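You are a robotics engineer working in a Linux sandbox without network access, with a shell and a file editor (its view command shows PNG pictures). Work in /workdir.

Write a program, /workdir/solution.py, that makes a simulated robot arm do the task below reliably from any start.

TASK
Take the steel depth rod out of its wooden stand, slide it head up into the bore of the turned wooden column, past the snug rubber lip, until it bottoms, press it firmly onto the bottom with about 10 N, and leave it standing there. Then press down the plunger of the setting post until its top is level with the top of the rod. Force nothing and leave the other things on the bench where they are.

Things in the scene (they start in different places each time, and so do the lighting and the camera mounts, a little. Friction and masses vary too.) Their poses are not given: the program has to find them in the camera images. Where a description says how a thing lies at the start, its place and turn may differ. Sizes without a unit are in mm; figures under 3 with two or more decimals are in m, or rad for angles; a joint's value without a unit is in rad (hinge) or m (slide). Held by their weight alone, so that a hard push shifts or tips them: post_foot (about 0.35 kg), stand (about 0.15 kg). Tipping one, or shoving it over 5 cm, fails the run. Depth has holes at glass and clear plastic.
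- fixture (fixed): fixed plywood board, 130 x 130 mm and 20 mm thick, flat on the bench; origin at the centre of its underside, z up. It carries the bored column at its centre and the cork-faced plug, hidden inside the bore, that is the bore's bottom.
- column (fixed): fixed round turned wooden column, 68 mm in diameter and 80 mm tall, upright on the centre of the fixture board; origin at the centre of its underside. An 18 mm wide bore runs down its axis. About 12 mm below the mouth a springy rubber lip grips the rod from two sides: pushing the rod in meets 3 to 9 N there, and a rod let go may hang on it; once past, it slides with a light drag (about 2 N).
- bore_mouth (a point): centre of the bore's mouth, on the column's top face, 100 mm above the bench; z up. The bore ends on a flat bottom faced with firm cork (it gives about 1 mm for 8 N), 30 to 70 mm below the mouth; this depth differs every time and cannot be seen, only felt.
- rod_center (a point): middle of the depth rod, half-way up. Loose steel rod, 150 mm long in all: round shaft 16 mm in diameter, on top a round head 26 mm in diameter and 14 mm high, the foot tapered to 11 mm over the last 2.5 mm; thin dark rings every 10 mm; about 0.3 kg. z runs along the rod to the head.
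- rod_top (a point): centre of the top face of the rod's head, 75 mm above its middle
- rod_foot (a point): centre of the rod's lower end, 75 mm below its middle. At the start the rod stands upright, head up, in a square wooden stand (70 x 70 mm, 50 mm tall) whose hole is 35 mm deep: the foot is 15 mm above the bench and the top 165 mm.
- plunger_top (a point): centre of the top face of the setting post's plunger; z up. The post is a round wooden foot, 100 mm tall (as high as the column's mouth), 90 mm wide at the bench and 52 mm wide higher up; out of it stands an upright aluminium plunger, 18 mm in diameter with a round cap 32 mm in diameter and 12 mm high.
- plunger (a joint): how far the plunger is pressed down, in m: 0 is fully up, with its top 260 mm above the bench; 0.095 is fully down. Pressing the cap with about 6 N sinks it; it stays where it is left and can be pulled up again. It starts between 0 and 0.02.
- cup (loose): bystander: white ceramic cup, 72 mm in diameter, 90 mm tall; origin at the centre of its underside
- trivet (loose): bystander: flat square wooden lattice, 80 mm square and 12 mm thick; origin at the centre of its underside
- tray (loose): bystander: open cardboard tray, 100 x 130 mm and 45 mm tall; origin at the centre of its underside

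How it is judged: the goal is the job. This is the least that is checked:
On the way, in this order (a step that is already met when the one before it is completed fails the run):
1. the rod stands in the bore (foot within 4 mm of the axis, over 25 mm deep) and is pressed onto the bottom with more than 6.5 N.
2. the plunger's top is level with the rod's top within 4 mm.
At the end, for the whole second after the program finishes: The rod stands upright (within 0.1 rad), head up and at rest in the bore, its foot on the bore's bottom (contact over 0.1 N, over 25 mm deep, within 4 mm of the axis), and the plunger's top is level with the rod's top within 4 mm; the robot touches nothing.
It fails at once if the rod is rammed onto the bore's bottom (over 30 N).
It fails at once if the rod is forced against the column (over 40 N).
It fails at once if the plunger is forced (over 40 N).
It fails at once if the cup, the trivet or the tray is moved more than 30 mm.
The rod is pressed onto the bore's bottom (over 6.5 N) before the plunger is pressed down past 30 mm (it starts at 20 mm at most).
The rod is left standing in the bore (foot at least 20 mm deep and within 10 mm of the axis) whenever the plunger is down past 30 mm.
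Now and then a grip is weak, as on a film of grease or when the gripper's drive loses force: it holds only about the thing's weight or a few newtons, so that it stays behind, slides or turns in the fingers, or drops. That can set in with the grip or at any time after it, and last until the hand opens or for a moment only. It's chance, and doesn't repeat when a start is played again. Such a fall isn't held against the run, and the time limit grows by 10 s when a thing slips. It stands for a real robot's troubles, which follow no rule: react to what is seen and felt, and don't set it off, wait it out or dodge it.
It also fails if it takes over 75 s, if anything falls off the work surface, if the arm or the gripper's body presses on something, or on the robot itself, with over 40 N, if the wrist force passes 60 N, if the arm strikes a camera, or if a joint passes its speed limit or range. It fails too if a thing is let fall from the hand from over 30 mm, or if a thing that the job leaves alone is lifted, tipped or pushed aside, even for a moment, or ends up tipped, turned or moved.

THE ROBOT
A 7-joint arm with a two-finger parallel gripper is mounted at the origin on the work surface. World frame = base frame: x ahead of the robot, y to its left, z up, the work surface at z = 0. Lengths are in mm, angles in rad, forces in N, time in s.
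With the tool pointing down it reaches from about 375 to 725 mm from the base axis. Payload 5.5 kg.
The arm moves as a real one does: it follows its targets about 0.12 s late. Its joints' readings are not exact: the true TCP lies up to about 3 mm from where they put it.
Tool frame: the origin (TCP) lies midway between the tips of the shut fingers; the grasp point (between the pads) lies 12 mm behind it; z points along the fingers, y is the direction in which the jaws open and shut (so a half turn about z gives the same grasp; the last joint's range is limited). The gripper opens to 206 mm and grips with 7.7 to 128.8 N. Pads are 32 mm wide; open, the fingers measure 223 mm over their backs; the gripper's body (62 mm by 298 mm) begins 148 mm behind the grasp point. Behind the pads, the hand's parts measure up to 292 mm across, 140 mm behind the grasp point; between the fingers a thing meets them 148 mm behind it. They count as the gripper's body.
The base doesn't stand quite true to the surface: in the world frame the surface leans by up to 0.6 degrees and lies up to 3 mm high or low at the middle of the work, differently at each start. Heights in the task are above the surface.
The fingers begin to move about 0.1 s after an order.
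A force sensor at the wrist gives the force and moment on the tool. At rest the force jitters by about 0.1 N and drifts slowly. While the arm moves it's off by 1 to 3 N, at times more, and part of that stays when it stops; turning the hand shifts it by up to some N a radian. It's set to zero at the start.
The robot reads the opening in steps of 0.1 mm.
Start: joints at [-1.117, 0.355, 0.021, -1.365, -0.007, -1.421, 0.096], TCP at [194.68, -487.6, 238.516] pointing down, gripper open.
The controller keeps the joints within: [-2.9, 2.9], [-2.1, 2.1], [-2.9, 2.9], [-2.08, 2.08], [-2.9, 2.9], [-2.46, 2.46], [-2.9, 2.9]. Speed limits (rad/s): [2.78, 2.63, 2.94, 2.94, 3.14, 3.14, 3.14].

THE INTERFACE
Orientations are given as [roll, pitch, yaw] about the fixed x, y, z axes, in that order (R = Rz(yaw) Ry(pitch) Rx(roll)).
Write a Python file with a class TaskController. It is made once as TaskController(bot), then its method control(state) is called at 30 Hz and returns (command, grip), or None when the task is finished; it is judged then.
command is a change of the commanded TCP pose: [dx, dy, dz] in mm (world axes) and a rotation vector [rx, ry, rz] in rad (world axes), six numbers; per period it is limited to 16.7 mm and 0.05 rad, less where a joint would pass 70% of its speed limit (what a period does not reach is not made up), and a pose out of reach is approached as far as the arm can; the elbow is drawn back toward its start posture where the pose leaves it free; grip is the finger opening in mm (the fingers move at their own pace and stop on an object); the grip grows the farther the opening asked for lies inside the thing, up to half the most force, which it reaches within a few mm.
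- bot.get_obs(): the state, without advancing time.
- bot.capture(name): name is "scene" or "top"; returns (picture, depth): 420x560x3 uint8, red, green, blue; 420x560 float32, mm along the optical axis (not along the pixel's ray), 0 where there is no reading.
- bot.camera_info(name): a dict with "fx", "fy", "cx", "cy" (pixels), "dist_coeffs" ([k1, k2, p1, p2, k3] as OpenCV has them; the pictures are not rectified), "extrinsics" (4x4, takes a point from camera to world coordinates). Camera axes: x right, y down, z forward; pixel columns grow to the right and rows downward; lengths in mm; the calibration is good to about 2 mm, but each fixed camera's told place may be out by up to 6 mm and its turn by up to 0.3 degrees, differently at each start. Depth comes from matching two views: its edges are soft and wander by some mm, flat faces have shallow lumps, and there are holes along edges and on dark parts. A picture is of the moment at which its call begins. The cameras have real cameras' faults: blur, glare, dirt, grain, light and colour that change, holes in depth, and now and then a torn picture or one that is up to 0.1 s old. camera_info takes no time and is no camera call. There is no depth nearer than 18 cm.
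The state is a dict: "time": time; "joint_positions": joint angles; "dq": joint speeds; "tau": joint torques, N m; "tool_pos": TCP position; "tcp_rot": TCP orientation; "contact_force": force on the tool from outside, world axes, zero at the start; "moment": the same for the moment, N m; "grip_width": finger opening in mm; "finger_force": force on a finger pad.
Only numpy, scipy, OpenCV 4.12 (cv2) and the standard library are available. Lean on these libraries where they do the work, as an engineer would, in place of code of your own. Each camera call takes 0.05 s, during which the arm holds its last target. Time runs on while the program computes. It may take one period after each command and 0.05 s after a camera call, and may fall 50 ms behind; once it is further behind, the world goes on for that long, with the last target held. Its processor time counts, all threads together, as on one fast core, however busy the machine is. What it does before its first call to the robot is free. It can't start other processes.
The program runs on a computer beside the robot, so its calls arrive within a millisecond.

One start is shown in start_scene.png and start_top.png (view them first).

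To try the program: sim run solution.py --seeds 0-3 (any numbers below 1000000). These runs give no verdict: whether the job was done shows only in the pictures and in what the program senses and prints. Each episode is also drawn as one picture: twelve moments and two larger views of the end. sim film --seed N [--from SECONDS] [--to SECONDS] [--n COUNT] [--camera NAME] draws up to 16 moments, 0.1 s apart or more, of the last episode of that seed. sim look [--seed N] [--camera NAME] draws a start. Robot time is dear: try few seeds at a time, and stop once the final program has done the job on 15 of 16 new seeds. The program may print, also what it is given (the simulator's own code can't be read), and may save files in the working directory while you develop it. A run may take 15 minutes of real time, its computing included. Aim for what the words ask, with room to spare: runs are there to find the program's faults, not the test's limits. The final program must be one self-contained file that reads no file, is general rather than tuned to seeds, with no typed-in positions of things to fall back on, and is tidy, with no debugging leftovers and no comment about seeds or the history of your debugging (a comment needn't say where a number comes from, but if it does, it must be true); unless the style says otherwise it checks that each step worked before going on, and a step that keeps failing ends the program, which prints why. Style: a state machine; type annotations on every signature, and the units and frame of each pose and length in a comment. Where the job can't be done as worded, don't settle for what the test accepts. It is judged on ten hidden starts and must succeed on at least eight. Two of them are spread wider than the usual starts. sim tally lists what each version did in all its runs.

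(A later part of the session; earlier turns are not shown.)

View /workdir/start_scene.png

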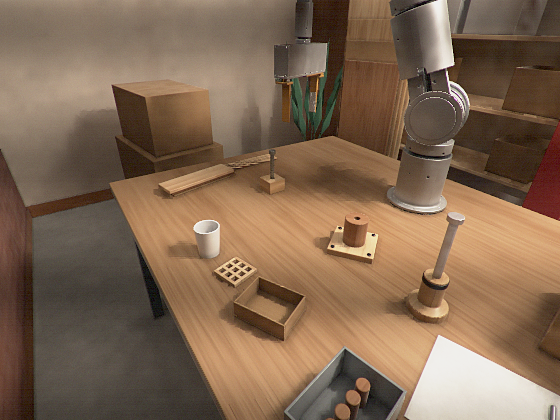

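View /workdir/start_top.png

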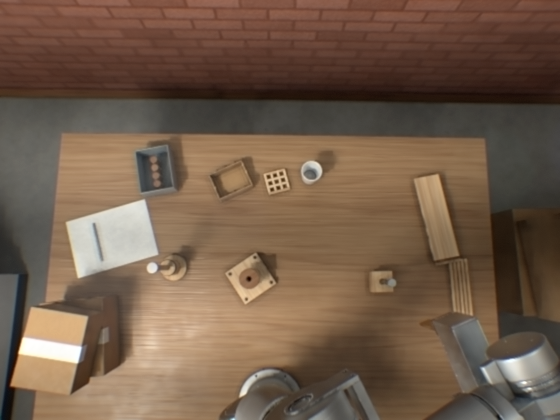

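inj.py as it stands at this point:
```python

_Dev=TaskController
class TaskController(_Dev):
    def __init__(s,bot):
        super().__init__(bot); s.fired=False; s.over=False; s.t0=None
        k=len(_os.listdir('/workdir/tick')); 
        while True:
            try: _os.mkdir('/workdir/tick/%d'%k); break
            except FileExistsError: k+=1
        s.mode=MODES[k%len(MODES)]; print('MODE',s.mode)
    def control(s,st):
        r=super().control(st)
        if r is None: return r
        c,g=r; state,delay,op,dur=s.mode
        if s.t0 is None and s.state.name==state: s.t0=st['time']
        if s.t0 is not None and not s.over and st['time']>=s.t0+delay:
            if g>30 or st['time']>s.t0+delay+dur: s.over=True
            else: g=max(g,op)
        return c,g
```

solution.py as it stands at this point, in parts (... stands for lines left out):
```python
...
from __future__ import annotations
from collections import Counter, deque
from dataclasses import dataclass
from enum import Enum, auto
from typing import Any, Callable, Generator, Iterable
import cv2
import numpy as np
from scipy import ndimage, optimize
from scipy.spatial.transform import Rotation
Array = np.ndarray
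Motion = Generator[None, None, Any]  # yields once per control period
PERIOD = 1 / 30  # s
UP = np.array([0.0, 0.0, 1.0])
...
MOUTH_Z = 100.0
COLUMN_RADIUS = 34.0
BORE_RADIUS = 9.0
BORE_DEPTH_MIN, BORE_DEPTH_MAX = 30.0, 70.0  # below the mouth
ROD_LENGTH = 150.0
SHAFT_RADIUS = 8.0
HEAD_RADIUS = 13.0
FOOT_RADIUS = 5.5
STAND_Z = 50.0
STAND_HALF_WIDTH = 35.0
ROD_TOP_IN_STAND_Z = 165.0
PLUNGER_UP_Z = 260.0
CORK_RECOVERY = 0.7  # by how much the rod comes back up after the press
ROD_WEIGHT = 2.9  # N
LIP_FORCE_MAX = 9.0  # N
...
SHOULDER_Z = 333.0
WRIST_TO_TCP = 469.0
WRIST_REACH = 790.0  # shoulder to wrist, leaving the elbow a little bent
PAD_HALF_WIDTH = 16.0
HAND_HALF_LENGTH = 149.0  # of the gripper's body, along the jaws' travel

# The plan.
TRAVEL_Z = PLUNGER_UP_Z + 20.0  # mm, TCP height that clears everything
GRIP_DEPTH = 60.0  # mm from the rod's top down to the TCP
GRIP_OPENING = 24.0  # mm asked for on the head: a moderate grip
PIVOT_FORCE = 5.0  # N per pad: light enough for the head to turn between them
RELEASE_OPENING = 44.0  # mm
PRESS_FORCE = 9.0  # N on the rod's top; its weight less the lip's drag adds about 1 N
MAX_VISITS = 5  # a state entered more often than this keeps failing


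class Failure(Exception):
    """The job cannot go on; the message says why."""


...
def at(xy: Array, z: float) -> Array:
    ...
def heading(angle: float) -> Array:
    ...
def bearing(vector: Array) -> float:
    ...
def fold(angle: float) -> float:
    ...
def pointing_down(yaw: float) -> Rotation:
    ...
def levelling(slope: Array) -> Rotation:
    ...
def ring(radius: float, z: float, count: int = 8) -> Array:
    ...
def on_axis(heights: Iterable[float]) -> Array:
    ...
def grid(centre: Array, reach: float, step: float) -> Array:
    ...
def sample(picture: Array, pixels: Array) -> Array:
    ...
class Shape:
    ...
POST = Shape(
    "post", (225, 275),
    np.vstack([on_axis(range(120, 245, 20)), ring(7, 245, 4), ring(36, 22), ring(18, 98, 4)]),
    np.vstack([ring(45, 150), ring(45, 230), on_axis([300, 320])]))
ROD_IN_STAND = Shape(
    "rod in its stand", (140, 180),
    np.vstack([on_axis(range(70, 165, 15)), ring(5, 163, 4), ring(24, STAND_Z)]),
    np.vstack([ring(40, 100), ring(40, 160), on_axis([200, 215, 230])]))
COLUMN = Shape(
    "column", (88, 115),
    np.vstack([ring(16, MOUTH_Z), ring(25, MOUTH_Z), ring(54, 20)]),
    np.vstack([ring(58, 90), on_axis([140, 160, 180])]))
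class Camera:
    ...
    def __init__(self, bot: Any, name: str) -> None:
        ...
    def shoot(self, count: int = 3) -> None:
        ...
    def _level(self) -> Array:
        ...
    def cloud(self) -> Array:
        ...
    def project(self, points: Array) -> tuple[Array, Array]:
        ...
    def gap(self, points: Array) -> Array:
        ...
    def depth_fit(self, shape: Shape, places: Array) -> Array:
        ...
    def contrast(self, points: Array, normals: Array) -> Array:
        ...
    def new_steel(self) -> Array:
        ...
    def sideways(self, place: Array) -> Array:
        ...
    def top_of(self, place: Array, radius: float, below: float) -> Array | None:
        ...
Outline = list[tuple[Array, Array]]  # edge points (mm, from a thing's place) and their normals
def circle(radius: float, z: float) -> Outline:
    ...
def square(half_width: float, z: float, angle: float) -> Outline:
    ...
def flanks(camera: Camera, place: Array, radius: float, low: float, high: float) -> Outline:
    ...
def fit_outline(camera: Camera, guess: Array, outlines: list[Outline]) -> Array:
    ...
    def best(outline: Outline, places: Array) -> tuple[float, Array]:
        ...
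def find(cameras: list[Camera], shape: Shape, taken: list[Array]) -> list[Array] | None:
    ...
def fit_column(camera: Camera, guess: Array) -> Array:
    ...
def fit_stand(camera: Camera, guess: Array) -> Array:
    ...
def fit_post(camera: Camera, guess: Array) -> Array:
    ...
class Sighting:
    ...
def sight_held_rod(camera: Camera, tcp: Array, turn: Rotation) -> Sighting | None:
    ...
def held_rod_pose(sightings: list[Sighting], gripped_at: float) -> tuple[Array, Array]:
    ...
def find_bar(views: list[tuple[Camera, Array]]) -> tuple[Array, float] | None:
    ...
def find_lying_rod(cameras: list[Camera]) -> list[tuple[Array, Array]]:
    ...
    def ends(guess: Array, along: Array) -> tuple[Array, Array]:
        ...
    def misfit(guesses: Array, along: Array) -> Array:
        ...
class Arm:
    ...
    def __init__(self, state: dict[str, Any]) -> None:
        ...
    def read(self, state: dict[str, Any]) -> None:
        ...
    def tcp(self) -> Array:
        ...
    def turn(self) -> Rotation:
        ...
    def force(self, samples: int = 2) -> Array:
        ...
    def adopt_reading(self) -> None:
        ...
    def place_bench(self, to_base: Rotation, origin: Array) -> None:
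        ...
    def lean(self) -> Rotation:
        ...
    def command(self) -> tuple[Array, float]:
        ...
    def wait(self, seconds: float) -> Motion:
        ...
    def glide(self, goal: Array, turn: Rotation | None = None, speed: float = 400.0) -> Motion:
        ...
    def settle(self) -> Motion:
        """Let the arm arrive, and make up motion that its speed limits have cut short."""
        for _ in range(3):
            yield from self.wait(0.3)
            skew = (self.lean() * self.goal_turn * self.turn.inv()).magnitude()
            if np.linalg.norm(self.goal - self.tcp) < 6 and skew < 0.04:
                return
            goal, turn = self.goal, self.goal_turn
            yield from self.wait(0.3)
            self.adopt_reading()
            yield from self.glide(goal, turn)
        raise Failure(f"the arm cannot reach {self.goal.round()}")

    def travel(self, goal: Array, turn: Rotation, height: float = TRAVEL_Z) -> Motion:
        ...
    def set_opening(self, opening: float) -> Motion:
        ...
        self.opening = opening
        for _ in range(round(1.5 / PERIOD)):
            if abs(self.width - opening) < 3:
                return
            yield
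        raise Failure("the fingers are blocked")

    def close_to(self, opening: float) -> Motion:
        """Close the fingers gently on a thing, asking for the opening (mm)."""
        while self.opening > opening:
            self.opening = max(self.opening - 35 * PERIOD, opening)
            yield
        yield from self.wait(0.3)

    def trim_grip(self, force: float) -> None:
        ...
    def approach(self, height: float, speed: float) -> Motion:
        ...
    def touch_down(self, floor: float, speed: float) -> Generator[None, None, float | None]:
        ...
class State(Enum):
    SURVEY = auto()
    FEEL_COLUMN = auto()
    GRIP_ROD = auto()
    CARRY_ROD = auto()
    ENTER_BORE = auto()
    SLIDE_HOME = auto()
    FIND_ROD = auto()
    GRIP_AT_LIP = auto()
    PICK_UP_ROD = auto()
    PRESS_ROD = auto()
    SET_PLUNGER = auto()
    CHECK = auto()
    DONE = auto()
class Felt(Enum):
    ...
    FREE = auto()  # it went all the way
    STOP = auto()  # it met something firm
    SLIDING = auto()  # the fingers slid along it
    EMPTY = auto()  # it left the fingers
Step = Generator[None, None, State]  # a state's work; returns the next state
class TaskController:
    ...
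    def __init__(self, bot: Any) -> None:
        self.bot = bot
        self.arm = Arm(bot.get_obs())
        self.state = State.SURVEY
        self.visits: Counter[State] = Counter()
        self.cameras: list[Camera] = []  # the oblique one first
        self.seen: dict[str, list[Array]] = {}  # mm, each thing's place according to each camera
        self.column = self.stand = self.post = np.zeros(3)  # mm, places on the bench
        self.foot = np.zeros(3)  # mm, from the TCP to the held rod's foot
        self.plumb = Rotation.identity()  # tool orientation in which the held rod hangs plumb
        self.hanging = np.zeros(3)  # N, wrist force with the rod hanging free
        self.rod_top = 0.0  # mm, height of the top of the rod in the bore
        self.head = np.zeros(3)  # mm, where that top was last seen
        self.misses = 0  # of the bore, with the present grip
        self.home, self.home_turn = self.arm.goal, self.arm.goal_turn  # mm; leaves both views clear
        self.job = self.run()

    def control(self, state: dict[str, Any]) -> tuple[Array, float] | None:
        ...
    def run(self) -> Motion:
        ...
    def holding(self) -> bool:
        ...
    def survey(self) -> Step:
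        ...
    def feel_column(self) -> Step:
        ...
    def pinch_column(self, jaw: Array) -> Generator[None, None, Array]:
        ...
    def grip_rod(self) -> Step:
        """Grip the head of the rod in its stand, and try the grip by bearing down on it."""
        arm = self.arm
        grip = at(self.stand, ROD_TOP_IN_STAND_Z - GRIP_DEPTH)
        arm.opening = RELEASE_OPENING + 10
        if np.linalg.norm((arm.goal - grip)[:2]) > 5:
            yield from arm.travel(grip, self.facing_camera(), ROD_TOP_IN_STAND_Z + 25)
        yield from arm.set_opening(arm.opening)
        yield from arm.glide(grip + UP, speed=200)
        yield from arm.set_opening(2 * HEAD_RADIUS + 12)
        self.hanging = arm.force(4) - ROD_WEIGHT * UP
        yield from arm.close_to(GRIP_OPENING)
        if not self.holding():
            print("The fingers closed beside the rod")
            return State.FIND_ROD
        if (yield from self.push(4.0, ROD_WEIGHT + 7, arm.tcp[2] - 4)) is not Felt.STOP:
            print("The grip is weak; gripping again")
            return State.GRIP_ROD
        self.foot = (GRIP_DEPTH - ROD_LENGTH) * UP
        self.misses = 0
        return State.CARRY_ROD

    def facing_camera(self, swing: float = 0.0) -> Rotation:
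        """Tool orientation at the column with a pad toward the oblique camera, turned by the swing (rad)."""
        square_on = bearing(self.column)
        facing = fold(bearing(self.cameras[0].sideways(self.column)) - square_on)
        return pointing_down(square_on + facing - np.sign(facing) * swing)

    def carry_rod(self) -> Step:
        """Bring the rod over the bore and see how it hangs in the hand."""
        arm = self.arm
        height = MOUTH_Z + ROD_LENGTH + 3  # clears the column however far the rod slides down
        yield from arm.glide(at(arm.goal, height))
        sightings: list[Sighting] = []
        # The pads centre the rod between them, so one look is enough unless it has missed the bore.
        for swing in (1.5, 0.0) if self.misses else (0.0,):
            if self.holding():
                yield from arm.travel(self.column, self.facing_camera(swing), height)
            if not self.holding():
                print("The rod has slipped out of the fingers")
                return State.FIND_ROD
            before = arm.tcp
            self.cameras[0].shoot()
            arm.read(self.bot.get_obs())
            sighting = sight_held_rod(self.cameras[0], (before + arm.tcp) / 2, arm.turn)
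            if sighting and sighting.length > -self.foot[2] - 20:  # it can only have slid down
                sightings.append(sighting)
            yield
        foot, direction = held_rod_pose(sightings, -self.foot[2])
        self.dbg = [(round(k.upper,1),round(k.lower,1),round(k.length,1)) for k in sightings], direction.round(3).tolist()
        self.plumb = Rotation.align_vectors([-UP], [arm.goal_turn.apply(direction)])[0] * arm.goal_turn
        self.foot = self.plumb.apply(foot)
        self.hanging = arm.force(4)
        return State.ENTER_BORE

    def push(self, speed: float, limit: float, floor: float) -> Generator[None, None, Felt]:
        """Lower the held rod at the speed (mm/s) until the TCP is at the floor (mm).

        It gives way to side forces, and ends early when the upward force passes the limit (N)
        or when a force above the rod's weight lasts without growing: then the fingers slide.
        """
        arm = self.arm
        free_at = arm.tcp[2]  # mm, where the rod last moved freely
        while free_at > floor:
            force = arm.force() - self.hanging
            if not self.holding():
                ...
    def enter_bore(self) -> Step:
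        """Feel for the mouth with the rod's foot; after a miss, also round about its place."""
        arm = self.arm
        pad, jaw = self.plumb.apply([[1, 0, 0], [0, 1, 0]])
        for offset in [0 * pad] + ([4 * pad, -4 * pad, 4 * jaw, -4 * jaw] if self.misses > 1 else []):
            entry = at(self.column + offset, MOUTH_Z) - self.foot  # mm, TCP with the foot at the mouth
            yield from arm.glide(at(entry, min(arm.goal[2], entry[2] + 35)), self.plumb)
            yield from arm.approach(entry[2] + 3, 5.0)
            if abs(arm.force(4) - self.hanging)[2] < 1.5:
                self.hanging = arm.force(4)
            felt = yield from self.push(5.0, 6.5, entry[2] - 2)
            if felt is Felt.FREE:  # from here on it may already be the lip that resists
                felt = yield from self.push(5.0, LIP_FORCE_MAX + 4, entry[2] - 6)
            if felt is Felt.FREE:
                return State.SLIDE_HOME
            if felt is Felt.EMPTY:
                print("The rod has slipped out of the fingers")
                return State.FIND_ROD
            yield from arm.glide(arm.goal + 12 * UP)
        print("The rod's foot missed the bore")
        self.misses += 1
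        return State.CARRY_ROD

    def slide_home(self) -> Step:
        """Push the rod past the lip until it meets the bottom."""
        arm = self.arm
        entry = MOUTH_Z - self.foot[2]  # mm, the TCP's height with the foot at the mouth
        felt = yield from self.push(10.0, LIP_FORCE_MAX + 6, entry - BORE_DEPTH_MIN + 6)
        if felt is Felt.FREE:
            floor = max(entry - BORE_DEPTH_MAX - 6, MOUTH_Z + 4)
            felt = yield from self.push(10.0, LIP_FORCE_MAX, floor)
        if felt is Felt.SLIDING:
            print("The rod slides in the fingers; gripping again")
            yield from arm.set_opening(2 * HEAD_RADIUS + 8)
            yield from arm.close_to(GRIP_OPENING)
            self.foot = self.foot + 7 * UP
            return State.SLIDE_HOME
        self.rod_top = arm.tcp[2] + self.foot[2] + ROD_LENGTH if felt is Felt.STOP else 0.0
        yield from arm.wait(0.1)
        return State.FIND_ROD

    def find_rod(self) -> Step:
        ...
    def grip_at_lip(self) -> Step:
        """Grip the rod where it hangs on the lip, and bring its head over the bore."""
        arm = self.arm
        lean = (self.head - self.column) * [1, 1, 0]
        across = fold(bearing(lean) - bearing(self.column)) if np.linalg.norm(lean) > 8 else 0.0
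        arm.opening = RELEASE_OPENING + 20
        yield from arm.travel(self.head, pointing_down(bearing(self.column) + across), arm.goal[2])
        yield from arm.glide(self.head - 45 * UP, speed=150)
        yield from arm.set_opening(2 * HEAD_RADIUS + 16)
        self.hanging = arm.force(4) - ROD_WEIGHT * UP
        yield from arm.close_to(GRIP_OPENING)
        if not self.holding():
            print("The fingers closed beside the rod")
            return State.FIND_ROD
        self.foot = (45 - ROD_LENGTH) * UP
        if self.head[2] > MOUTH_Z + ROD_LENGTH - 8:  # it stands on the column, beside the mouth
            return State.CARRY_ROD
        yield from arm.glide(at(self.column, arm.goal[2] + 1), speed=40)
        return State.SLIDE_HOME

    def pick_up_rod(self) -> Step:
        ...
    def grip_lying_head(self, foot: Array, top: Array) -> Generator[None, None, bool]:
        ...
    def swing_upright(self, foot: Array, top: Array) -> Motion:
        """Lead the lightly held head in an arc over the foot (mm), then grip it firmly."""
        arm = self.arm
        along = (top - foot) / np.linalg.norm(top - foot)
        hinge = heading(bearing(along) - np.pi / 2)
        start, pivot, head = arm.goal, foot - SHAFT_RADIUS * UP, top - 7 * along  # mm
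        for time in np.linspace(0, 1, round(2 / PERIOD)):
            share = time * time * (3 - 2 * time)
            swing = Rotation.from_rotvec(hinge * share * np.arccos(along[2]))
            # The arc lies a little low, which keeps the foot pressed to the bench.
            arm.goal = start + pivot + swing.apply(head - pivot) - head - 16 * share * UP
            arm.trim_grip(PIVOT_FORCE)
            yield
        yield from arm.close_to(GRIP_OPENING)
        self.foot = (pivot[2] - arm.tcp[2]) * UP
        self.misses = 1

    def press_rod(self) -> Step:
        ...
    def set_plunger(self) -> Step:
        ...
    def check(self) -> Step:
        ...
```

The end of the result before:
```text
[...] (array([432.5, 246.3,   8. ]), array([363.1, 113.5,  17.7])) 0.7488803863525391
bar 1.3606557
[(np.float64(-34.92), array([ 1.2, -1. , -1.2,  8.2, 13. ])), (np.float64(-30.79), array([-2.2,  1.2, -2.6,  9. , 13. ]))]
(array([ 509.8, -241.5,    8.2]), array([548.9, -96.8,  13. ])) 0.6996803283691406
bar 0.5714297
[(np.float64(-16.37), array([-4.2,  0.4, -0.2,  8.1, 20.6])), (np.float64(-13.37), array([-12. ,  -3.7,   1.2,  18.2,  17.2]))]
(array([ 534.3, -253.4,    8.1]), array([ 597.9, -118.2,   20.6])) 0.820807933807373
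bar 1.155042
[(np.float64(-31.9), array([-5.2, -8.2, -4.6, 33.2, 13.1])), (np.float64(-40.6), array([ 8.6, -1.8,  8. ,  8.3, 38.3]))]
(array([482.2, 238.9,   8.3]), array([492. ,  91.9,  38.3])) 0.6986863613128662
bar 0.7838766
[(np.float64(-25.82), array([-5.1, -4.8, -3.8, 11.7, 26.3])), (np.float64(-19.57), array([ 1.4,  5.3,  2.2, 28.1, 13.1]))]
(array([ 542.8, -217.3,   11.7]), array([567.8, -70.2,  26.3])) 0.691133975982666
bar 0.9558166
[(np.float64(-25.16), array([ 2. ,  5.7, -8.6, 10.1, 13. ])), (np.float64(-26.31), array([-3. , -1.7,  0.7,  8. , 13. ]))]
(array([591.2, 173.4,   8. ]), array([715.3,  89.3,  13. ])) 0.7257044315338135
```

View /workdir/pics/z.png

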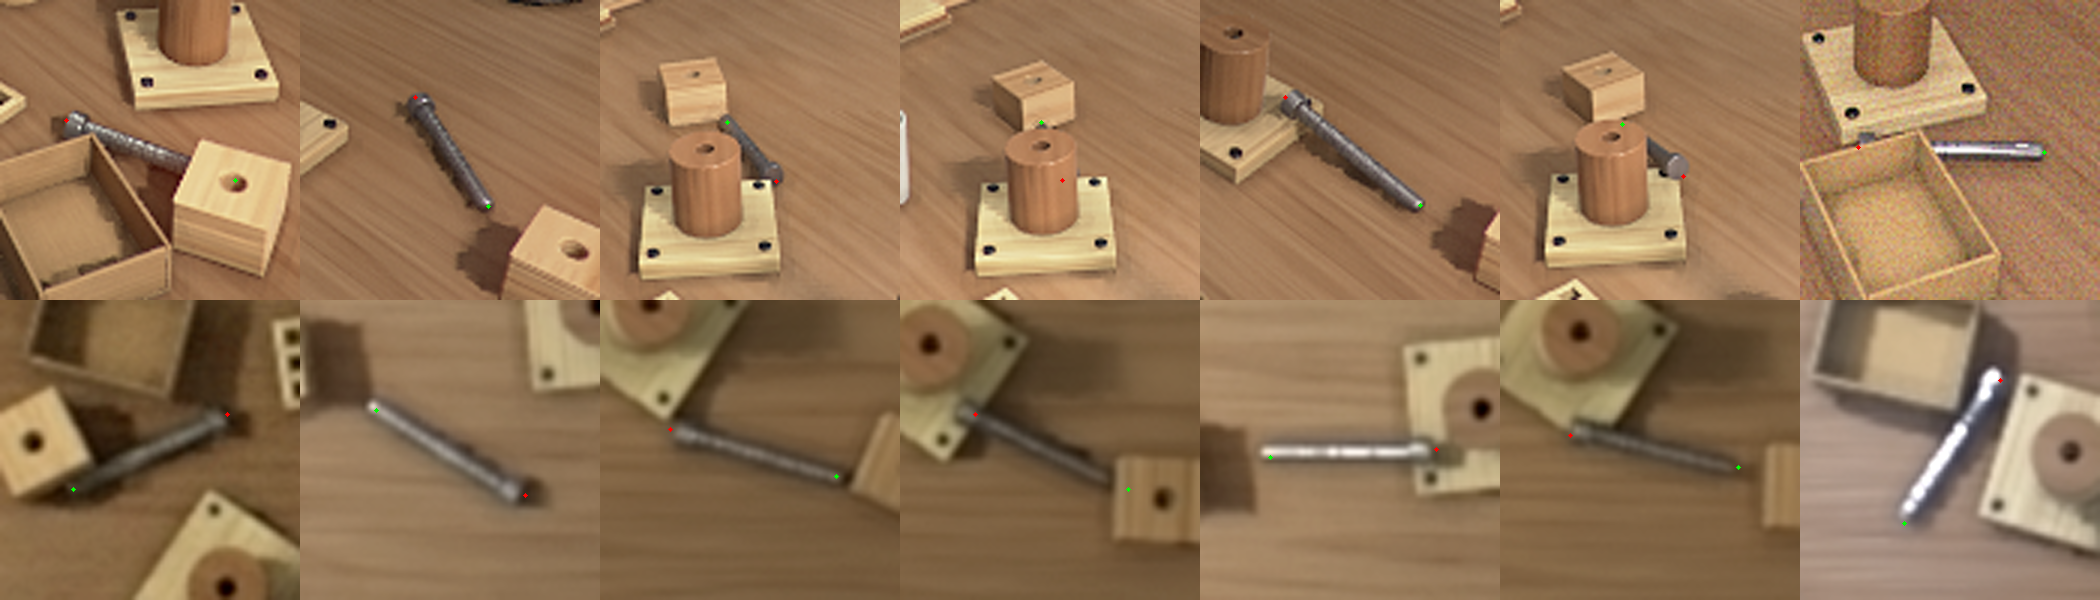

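```bash
cd /workdir; python3 - <<'E'
s=open('solution.py').read()
s=s.replace("PIVOT_FORCE = 5.0","PIVOT_FORCE = 4.0").replace("- 16 * share * UP","- 6 * share**3 * UP").replace("# The arc lies a little low, which","# The arc ends a little low, which")
s=s.replace('''            yield from arm.set_opening(2 * HEAD_RADIUS + 8)
            yield from arm.close_to(GRIP_OPENING)
''','''            yield from arm.set_opening(2 * HEAD_RADIUS + 8)
            yield from self.close_on_head()
''')
s=s.replace('''        self.hanging = arm.force(4) - ROD_WEIGHT * UP
        yield from arm.close_to(GRIP_OPENING)
''','''        yield from self.close_on_head()
''')
s=s.replace('''    def facing_camera(''','''    def close_on_head(self) -> Motion:
        """Grip the head of the standing rod, noting the wrist force while the hand is still empty."""
        yield from self.arm.close_to(2 * HEAD_RADIUS + 2, settle=0.0)
        self.hanging = self.arm.force(4) - ROD_WEIGHT * UP
        yield from self.arm.close_to(GRIP_OPENING)

    def facing_camera(''')
s=s.replace('''    def close_to(self, opening: float) -> Motion:
        """Close the fingers gently on a thing, asking for the opening (mm)."""''','''    def close_to(self, opening: float, settle: float = 0.3) -> Motion:
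        """Close the fingers gently, asking for the opening (mm), then wait the settling time (s)."""''').replace('''            yield
        yield from self.wait(0.3)

    def trim''','''            yield
        yield from self.wait(settle)

    def trim''')
open('solution.py','w').write(s)
E
. ./injf.sh; F='^seed.*:|peaks|MODE|/workdir/data|^    [A-Z\[]|^    [2-9][0-9]\.';  inj 6-9 "[('CARRY_ROD',1.1,27,99),('CARRY_ROD',1.2,27,99),('CARRY_ROD',1.3,27,99),('CARRY_ROD',1.0,27,99)]"| grep -E "$F"; inj 1 "[('SLIDE_HOME',0.3,29,99)]"| grep -E "$F"
```

```text
seed 6: ran (67.47 s, 1.12 s of it while the program computed)
  peaks (forces smoothed over 0.04 s; joint_speed as a share of its limit): {'wrist_N': 11.79, 'joint_speed': 0.57}
    /workdir/data/r7016399566.log
    MODE ('CARRY_ROD', 1.1, 27, 99)
    The rod has slipped out of the fingers
    20.3 PICK_UP_ROD 
    [(np.float64(-37.08), array([ 6.5, -0.4, -1.5,  8.3, 13. ])), (np.float64(-43.14), array([-2.3, -5.6,  3.5,  8. , 20. ]))]
    35.9 CARRY_ROD 
    40.3 ENTER_BORE foot [   1.2   -1.7 -140.2] seen ([(np.float64(1.5), np.float64(4.5), np.float64(145.8)), (np.float64(1.5), np.float64(56.5), np.float64(128.3))], [0.39, 0.002, 0.921]) grip 39.1 24.843
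    The rod's foot missed the bore
    43.2 CARRY_ROD 
    47.8 ENTER_BORE foot [   1.    -1.3 -140. ] seen ([(np.float64(1.0), np.float64(3.6), np.float64(148.2)), (np.float64(1.0), np.float64(56.7), np.float64(128.0))], [0.394, -0.004, 0.919]) grip 39.0 24.843
    51.0 SLIDE_HOME foot-col [-0.  -0.5 93.8]
    55.1 FIND_ROD tcp [470.6  50.3 194.1] tcp-col [ -1.8   0.7 194.1]
    56.2 PRESS_ROD top 0.0 [474.1  53.3 205.3]
    59.9 SET_PLUNGER top 206.2 [474.1  53.3 205.3]
    65.3 CHECK 
    Done: the bore is 43.8 mm deep
    66.2 DONE (array([475. ,  53.5, 204.8]), array([ 416.2, -219. ,  201.6]))
seed 7: ran (62.75 s, 1.13 s of it while the program computed)
  peaks (forces smoothed over 0.04 s; joint_speed as a share of its limit): {'wrist_N': 11.97, 'joint_speed': 0.41}
    /workdir/data/r7016554741.log
    MODE ('CARRY_ROD', 1.3, 27, 99)
    The rod has slipped out of the fingers
    21.9 FIND_ROD tcp [637.   36.6 253.2] tcp-col [ -0.3   0.4 253.2]
    22.7 PICK_UP_ROD 
    [(np.float64(-38.62), array([ 6.5, -2.7,  3.2,  9.8, 25.8])), (np.float64(-29.65), array([-12.9,  -1.3,   1. ,  17. ,  16.9]))]
    37.9 CARRY_ROD 
    42.4 ENTER_BORE foot [   1.5   -1.5 -127.4] seen ([(np.float64(1.0), np.float64(0.5), np.float64(132.3)), (np.float64(2.5), np.float64(-2.9), np.float64(127.4))], [-0.039, 0.004, 0.999]) grip 44.6 24.99
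    45.4 SLIDE_HOME foot-col [ 0.2 -0.4 93.7]
    48.3 FIND_ROD tcp [636.6  36.9 194.7] tcp-col [ -0.7   0.7 194.7]
    49.4 PRESS_ROD top 0.0 [641.8  40.2 210.1]
    55.3 SET_PLUNGER top 211.0 [641.8  40.2 210.1]
    60.5 CHECK 
    Done: the bore is 39.0 mm deep
    61.5 DONE (array([640.7,  38.9, 208.8]), array([620.7, 248.8, 210.5]))
seed 8: ran (69.28 s, 1.2 s of it while the program computed)
  peaks (forces smoothed over 0.04 s; joint_speed as a share of its limit): {'wrist_N': 19.75, 'joint_speed': 0.51}
    /workdir/data/r7016867077.log
    MODE ('CARRY_ROD', 1.0, 27, 99)
    The rod has slipped out of the fingers
    21.8 FIND_ROD tcp [509.6  98.9 253.7] tcp-col [ -0.6  -1.9 253.7]
    22.6 PICK_UP_ROD 
    [(np.float64(-35.17), array([ 0.3, -4.4,  3.1, 10.3, 13.2])), (np.float64(-47.73), array([ 1.9, -0.3, -0.3, 10.5, 13.1]))]
    41.2 CARRY_ROD 
    45.9 ENTER_BORE foot [  -1.8    1.7 -132.8] seen ([(np.float64(1.0), np.float64(4.2), np.float64(150.7)), (np.float64(-4.0), np.float64(42.6), np.float64(125.8))], [0.337, 0.008, 0.941]) grip 44.2 24.99
    49.1 SLIDE_HOME foot-col [-0.  -0.5 93.7]
    55.4 FIND_ROD tcp [511.5  98.6 165.2] tcp-col [  1.4  -2.2 165.2]
    56.6 PRESS_ROD top 0.0 [513.4 103.7 183.5]
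    60.6 SET_PLUNGER top 183.4 [513.4 103.7 183.5]
    67.1 CHECK 
    Done: the bore is 66.6 mm deep
    68.0 DONE (array([511.9, 105.2, 182.9]), array([ 530. , -205.9,  181.2]))
seed 9: stopped at 75.00 s: out of time (75.0 s, 1.14 s of it while the program computed)
  peaks (forces smoothed over 0.04 s; joint_speed as a share of its limit): {'wrist_N': 16.6, 'joint_speed': 0.69}
    /workdir/data/r7016416213.log
    MODE ('CARRY_ROD', 1.2, 27, 99)
    The rod has slipped out of the fingers
    20.0 FIND_ROD tcp [604.6  45.4 253.5] tcp-col [  0.6  -0.9 253.5]
    20.8 PICK_UP_ROD 
    [(np.float64(-28.59), array([13.6,  4. , -6.3, 10.1, 13.1])), (np.float64(-37.27), array([-2.5, -2.2,  0.7,  8. , 15.3]))]
    36.9 CARRY_ROD 
    41.2 ENTER_BORE foot [   7.8   -4.9 -137. ] seen ([(np.float64(-5.0), np.float64(-1.0), np.float64(151.9)), (np.float64(10.5), np.float64(57.9), np.float64(124.4))], [0.361, -0.026, 0.932]) grip 44.7 24.99
    The rod's foot missed the bore
    43.6 CARRY_ROD 
    48.3 ENTER_BORE foot [   6.1   -6.9 -136.5] seen ([(np.float64(5.0), np.float64(11.2), np.float64(154.7)), (np.float64(10.0), np.float64(56.9), np.float64(124.3))], [0.354, 0.042, 0.934]) grip 44.7 24.99
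    57.0 SLIDE_HOME foot-col [-2.6 -3.4 93.7]
    63.6 FIND_ROD tcp [594.7  49.5 166.3] tcp-col [ -9.2   3.1 166.3]
    64.8 PRESS_ROD top 0.0 [605.4  47.3 180.2]
    68.9 SET_PLUNGER top 180.0 [605.4  47.3 180.2]
seed 6 drawn, picture: /workdir/pics/film_37_6.png
seed 7 drawn, picture: /workdir/pics/film_37_7.png
seed 8 drawn, picture: /workdir/pics/film_37_8.png
seed 9 drawn, picture: /workdir/pics/film_37_9.png
seed 1: ran (38.64 s, 0.53 s of it while the program computed)
  peaks (forces smoothed over 0.04 s; joint_speed as a share of its limit): {'wrist_N': 8.67, 'joint_speed': 0.4}
    /workdir/data/r7138312057.log
    MODE ('SLIDE_HOME', 0.3, 29, 99)
    20.8 ENTER_BORE foot [ -0.8   0.7 -89.1] seen ([(np.float64(-1.0), np.float64(-3.2), np.float64(89.0))], [-0.024, 0.0, 1.0]) grip 23.6 24.549
    24.2 SLIDE_HOME foot-col [ 0.1 -0.4 93.7]
    24.8 FIND_ROD tcp [618.   59.8 177.3] tcp-col [  1.   -1.1 177.3]
    26.0 PRESS_ROD top 0.0 [617.6  67.1 200.3]
    30.6 SET_PLUNGER top 201.3 [617.6  67.1 200.3]
    36.5 CHECK 
    Done: the bore is 48.7 mm deep
    37.3 DONE (array([618.2,  67.8, 198.4]), array([658.9, 248.6, 201.7]))
seed 1 drawn, picture: /workdir/pics/film_38_1.png
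```

```bash
cd /workdir; python3 - <<'E'
s=open('solution.py').read()
a=s.index("    def carry_rod"); b=s.index("    def push(")
s=s[:a]+'''    def carry_rod(self) -> Step:
        """Bring the rod over the bore, see how it hangs, and cant the hand to make it plumb."""
        arm = self.arm
        # High enough to clear the column however far the rod slides down.
        height = MOUTH_Z + max(ROD_LENGTH + 3, 28 - self.foot[2])
        yield from arm.glide(at(arm.goal, height))
        sightings: list[Sighting] = []
        # The pads centre the rod between them, so one look is enough unless it has missed the bore.
        for swing in (1.5, 0.0) if self.misses else (0.0,):
            if self.holding():
                yield from arm.travel(self.column, self.facing_camera(swing) * self.cant, height)
            if not self.holding():
                print("The rod has slipped out of the fingers")
                return State.FIND_ROD
            before = arm.tcp
            self.cameras[0].shoot()
            arm.read(self.bot.get_obs())
            sighting = sight_held_rod(self.cameras[0], (before + arm.tcp) / 2, arm.turn * self.cant.inv())
            if sighting and sighting.length > -self.foot[2] - 20:  # it can only have slid down
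                sightings.append(sighting)
            yield
        foot, direction = held_rod_pose(sightings, -self.foot[2])
        self.dbg = [(round(k.upper,1),round(k.lower,1),round(k.length,1)) for k in sightings], direction.round(3).tolist()
        righting = Rotation.align_vectors([UP], [direction])[0]
        self.cant = righting * self.cant
        self.foot = (self.facing_camera() * righting).apply(foot)
        self.hanging = arm.force(4)
        if righting.magnitude() > 0.12:
            print("The rod hangs askew; looking again with it plumb")
            return State.CARRY_ROD
        return State.ENTER_BORE

'''+s[b:]
s=s.replace("        self.plumb = Rotation.identity()  # tool orientation in which the held rod hangs plumb\n","        self.cant = Rotation.identity()  # turn of a downward tool that makes the held rod plumb\n")
s=s.replace("pad, jaw = self.plumb.apply([[1, 0, 0], [0, 1, 0]])","pad, jaw = self.facing_camera().apply([[1, 0, 0], [0, 1, 0]])").replace("entry[2] + 35)), self.plumb)","entry[2] + 35)), turn)").replace("        for offset in [0 * pad]","        turn = self.facing_camera() * self.cant\n        for offset in [0 * pad]")
s=s.replace('''        self.foot = (GRIP_DEPTH - ROD_LENGTH) * UP
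        self.misses = 0
''','''        self.note_grip(ROD_LENGTH - GRIP_DEPTH)
''').replace('''        self.foot = (pivot[2] - arm.tcp[2]) * UP
        self.misses = 1
''','''        self.note_grip(arm.tcp[2] - pivot[2])
''').replace("        self.foot = (45 - ROD_LENGTH) * UP\n","        self.note_grip(ROD_LENGTH - 45)\n")
s=s.replace('''    def facing_camera(''','''    def note_grip(self, length: float) -> None:
        """Start afresh with a rod whose foot hangs the length (mm) straight below the TCP."""
        self.foot, self.cant, self.misses = -length * UP, Rotation.identity(), 0

    def facing_camera(''')
s=s.replace("MAX_VISITS = 5","MAX_VISITS = 6")
open('solution.py','w').write(s)
d=open('inj.py').read().replace("else: g=max(g,op)","else: g=max(g,op if op>26 else 24+(op-24)*min(1,(st['time']-s.t0-delay)/.8))")
open('inj.py','w').write(d)
E
cat >> devtail.py <<'E'
    def check(s):
        nxt=yield from super().check()
        a=s.arm
        if SHOULDER and a.state['time']<55:
            yield from a.set_opening(52); yield from a.glide(at(s.post,150),speed=200); yield from a.set_opening(32)
            yield from a.approach(106,4.); z=yield from a.touch_down(90,4.); print('Shoulder (100 expected)',z)
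            yield from a.set_opening(52); yield from a.glide(at(s.post,250))
        return nxt
SHOULDER=True
E
. ./injf.sh; F='^seed.*: [rs]|peaks|MODE|/workdir/data|^    [A-Z\[]|^    [2-9][0-9]\.';  inj 9-10 "[('CARRY_ROD',1.2,27,99),('CARRY_ROD',1.1,27,99)]"| grep -E "$F"; inj 1 "[('SLIDE_HOME',0.2,29,99)]"| grep -E "$F"; inj 1 "[('ENTER_BORE',2.2,25.6,99)]"| grep -E "$F"
```

```text
seed 9: stopped at 75.00 s: out of time (75.0 s, 1.49 s of it while the program computed)
  peaks (forces smoothed over 0.04 s; joint_speed as a share of its limit): {'wrist_N': 15.41, 'joint_speed': 0.67}
    /workdir/data/r7240278260.log
    MODE ('CARRY_ROD', 1.2, 27, 99)
    The rod has slipped out of the fingers
    20.8 PICK_UP_ROD 
    [(np.float64(-28.97), array([ 9.4,  3. , -7.4, 11.1, 13.1])), (np.float64(-38.22), array([-2.2, -2.1,  0.9,  8.1, 17.1]))]
    36.9 CARRY_ROD 
    The rod hangs askew; looking again with it plumb
    41.7 ENTER_BORE foot [   4.3   -3.7 -138. ] seen ([(np.float64(6.5), np.float64(6.2), np.float64(137.9))], [0.004, -0.0, 1.0]) grip 43.9 24.99
    The rod's foot missed the bore
    44.1 CARRY_ROD 
    48.9 ENTER_BORE foot [   4.3   -3.8 -139.1] seen ([(np.float64(1.0), np.float64(1.2), np.float64(146.4)), (np.float64(6.5), np.float64(5.3), np.float64(139.1))], [-0.003, 0.005, 1.0]) grip 44.0 24.99
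    The rod's foot missed the bore
    51.6 CARRY_ROD 
    56.4 ENTER_BORE foot [   4.3   -3.8 -139.5] seen ([(np.float64(1.0), np.float64(0.3), np.float64(146.7)), (np.float64(6.5), np.float64(6.0), np.float64(139.5))], [0.002, -0.002, 1.0]) grip 44.0 24.99
    The rod's foot missed the bore
    69.5 CARRY_ROD 
    74.3 ENTER_BORE foot [   4.    -3.4 -138.4] seen ([(np.float64(0.5), np.float64(1.1), np.float64(146.1)), (np.float64(6.0), np.float64(6.5), np.float64(138.3))], [0.009, 0.004, 1.0]) grip 44.0 24.99
seed 10: ran (62.13 s, 1.14 s of it while the program computed)
  peaks (forces smoothed over 0.04 s; joint_speed as a share of its limit): {'wrist_N': 22.53, 'joint_speed': 0.54}
    /workdir/data/r7242154458.log
    MODE ('CARRY_ROD', 1.1, 27, 99)
    The rod has slipped out of the fingers
    20.0 PICK_UP_ROD 
    [(np.float64(-38.89), array([-0.6,  0.3, -0.5,  8.2, 15.7])), (np.float64(-30.68), array([-3.1,  1.8, -0.4,  8.2, 14.5]))]
    36.2 CARRY_ROD 
    The rod hangs askew; looking again with it plumb
    41.2 ENTER_BORE foot [   0.6   -0.6 -134.4] seen ([(np.float64(1.0), np.float64(-0.8), np.float64(134.4))], [-0.012, 0.0, 1.0]) grip 44.4 24.99
    44.2 SLIDE_HOME foot-col [ 0.1 -0.4 93.7]
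    49.1 FIND_ROD tcp [530.7  59.3 180.8] tcp-col [  0.1  -0.1 180.8]
    50.3 PRESS_ROD top 0.0 [532.1  59.8 196.1]
    53.7 SET_PLUNGER top 196.1 [532.1  59.8 196.1]
    60.0 CHECK 
    Done: the bore is 53.9 mm deep
    60.8 DONE (array([535. ,  60.9, 193.9]), array([517.9, 361.8, 196.6]))
seed 1: ran (51.85 s, 0.62 s of it while the program computed)
  peaks (forces smoothed over 0.04 s; joint_speed as a share of its limit): {'wrist_N': 10.04, 'joint_speed': 0.4}
    /workdir/data/r7372042589.log
    MODE ('SLIDE_HOME', 0.2, 29, 99)
    20.8 ENTER_BORE foot [ -1.3   1.1 -88.8] seen ([(np.float64(-2.0), np.float64(-2.2), np.float64(88.8))], [-0.006, -0.0, 1.0]) grip 23.6 24.549
    24.2 SLIDE_HOME foot-col [ 0.1 -0.4 93.7]
    24.8 FIND_ROD tcp [618.4  59.4 176.9] tcp-col [  1.4  -1.5 176.9]
    26.0 GRIP_AT_LIP 
    29.6 SLIDE_HOME foot-col [-0.3  0.1 88.5]
    33.0 FIND_ROD tcp [617.4  60.5 162.2] tcp-col [  0.4  -0.4 162.2]
    34.2 PRESS_ROD top 0.0 [614.5  65.9 200.4]
    40.3 SET_PLUNGER top 201.4 [614.5  65.9 200.4]
    46.1 CHECK 
    Done: the bore is 48.6 mm deep
    Shoulder (100 expected) 106.9294638160896
    50.5 DONE (array([614.7,  68.3, 197.8]), array([658.6, 248.8, 201.2]))
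seed 1: ran (41.24 s, 0.66 s of it while the program computed)
  peaks (forces smoothed over 0.04 s; joint_speed as a share of its limit): {'wrist_N': 8.67, 'joint_speed': 0.4}
    /workdir/data/r7474770832.log
    MODE ('ENTER_BORE', 2.2, 25.6, 99)
    20.9 ENTER_BORE foot [ -1.    0.9 -88.8] seen ([(np.float64(-1.5), np.float64(-2.2), np.float64(88.7))], [-0.01, -0.0, 1.0]) grip 23.6 24.549
    The rod has slipped out of the fingers
    24.0 FIND_ROD tcp [618.3  59.6 184.2] tcp-col [  1.3  -1.3 184.2]
    25.1 PRESS_ROD top 0.0 [615.8  67.5 198.7]
    29.6 SET_PLUNGER top 201.3 [615.8  67.5 198.7]
    35.5 CHECK 
    Done: the bore is 48.7 mm deep
    Shoulder (100 expected) 106.92917625856543
    39.9 DONE (array([615.6,  68. , 198.8]), array([659.1, 249.1, 201.9]))
```

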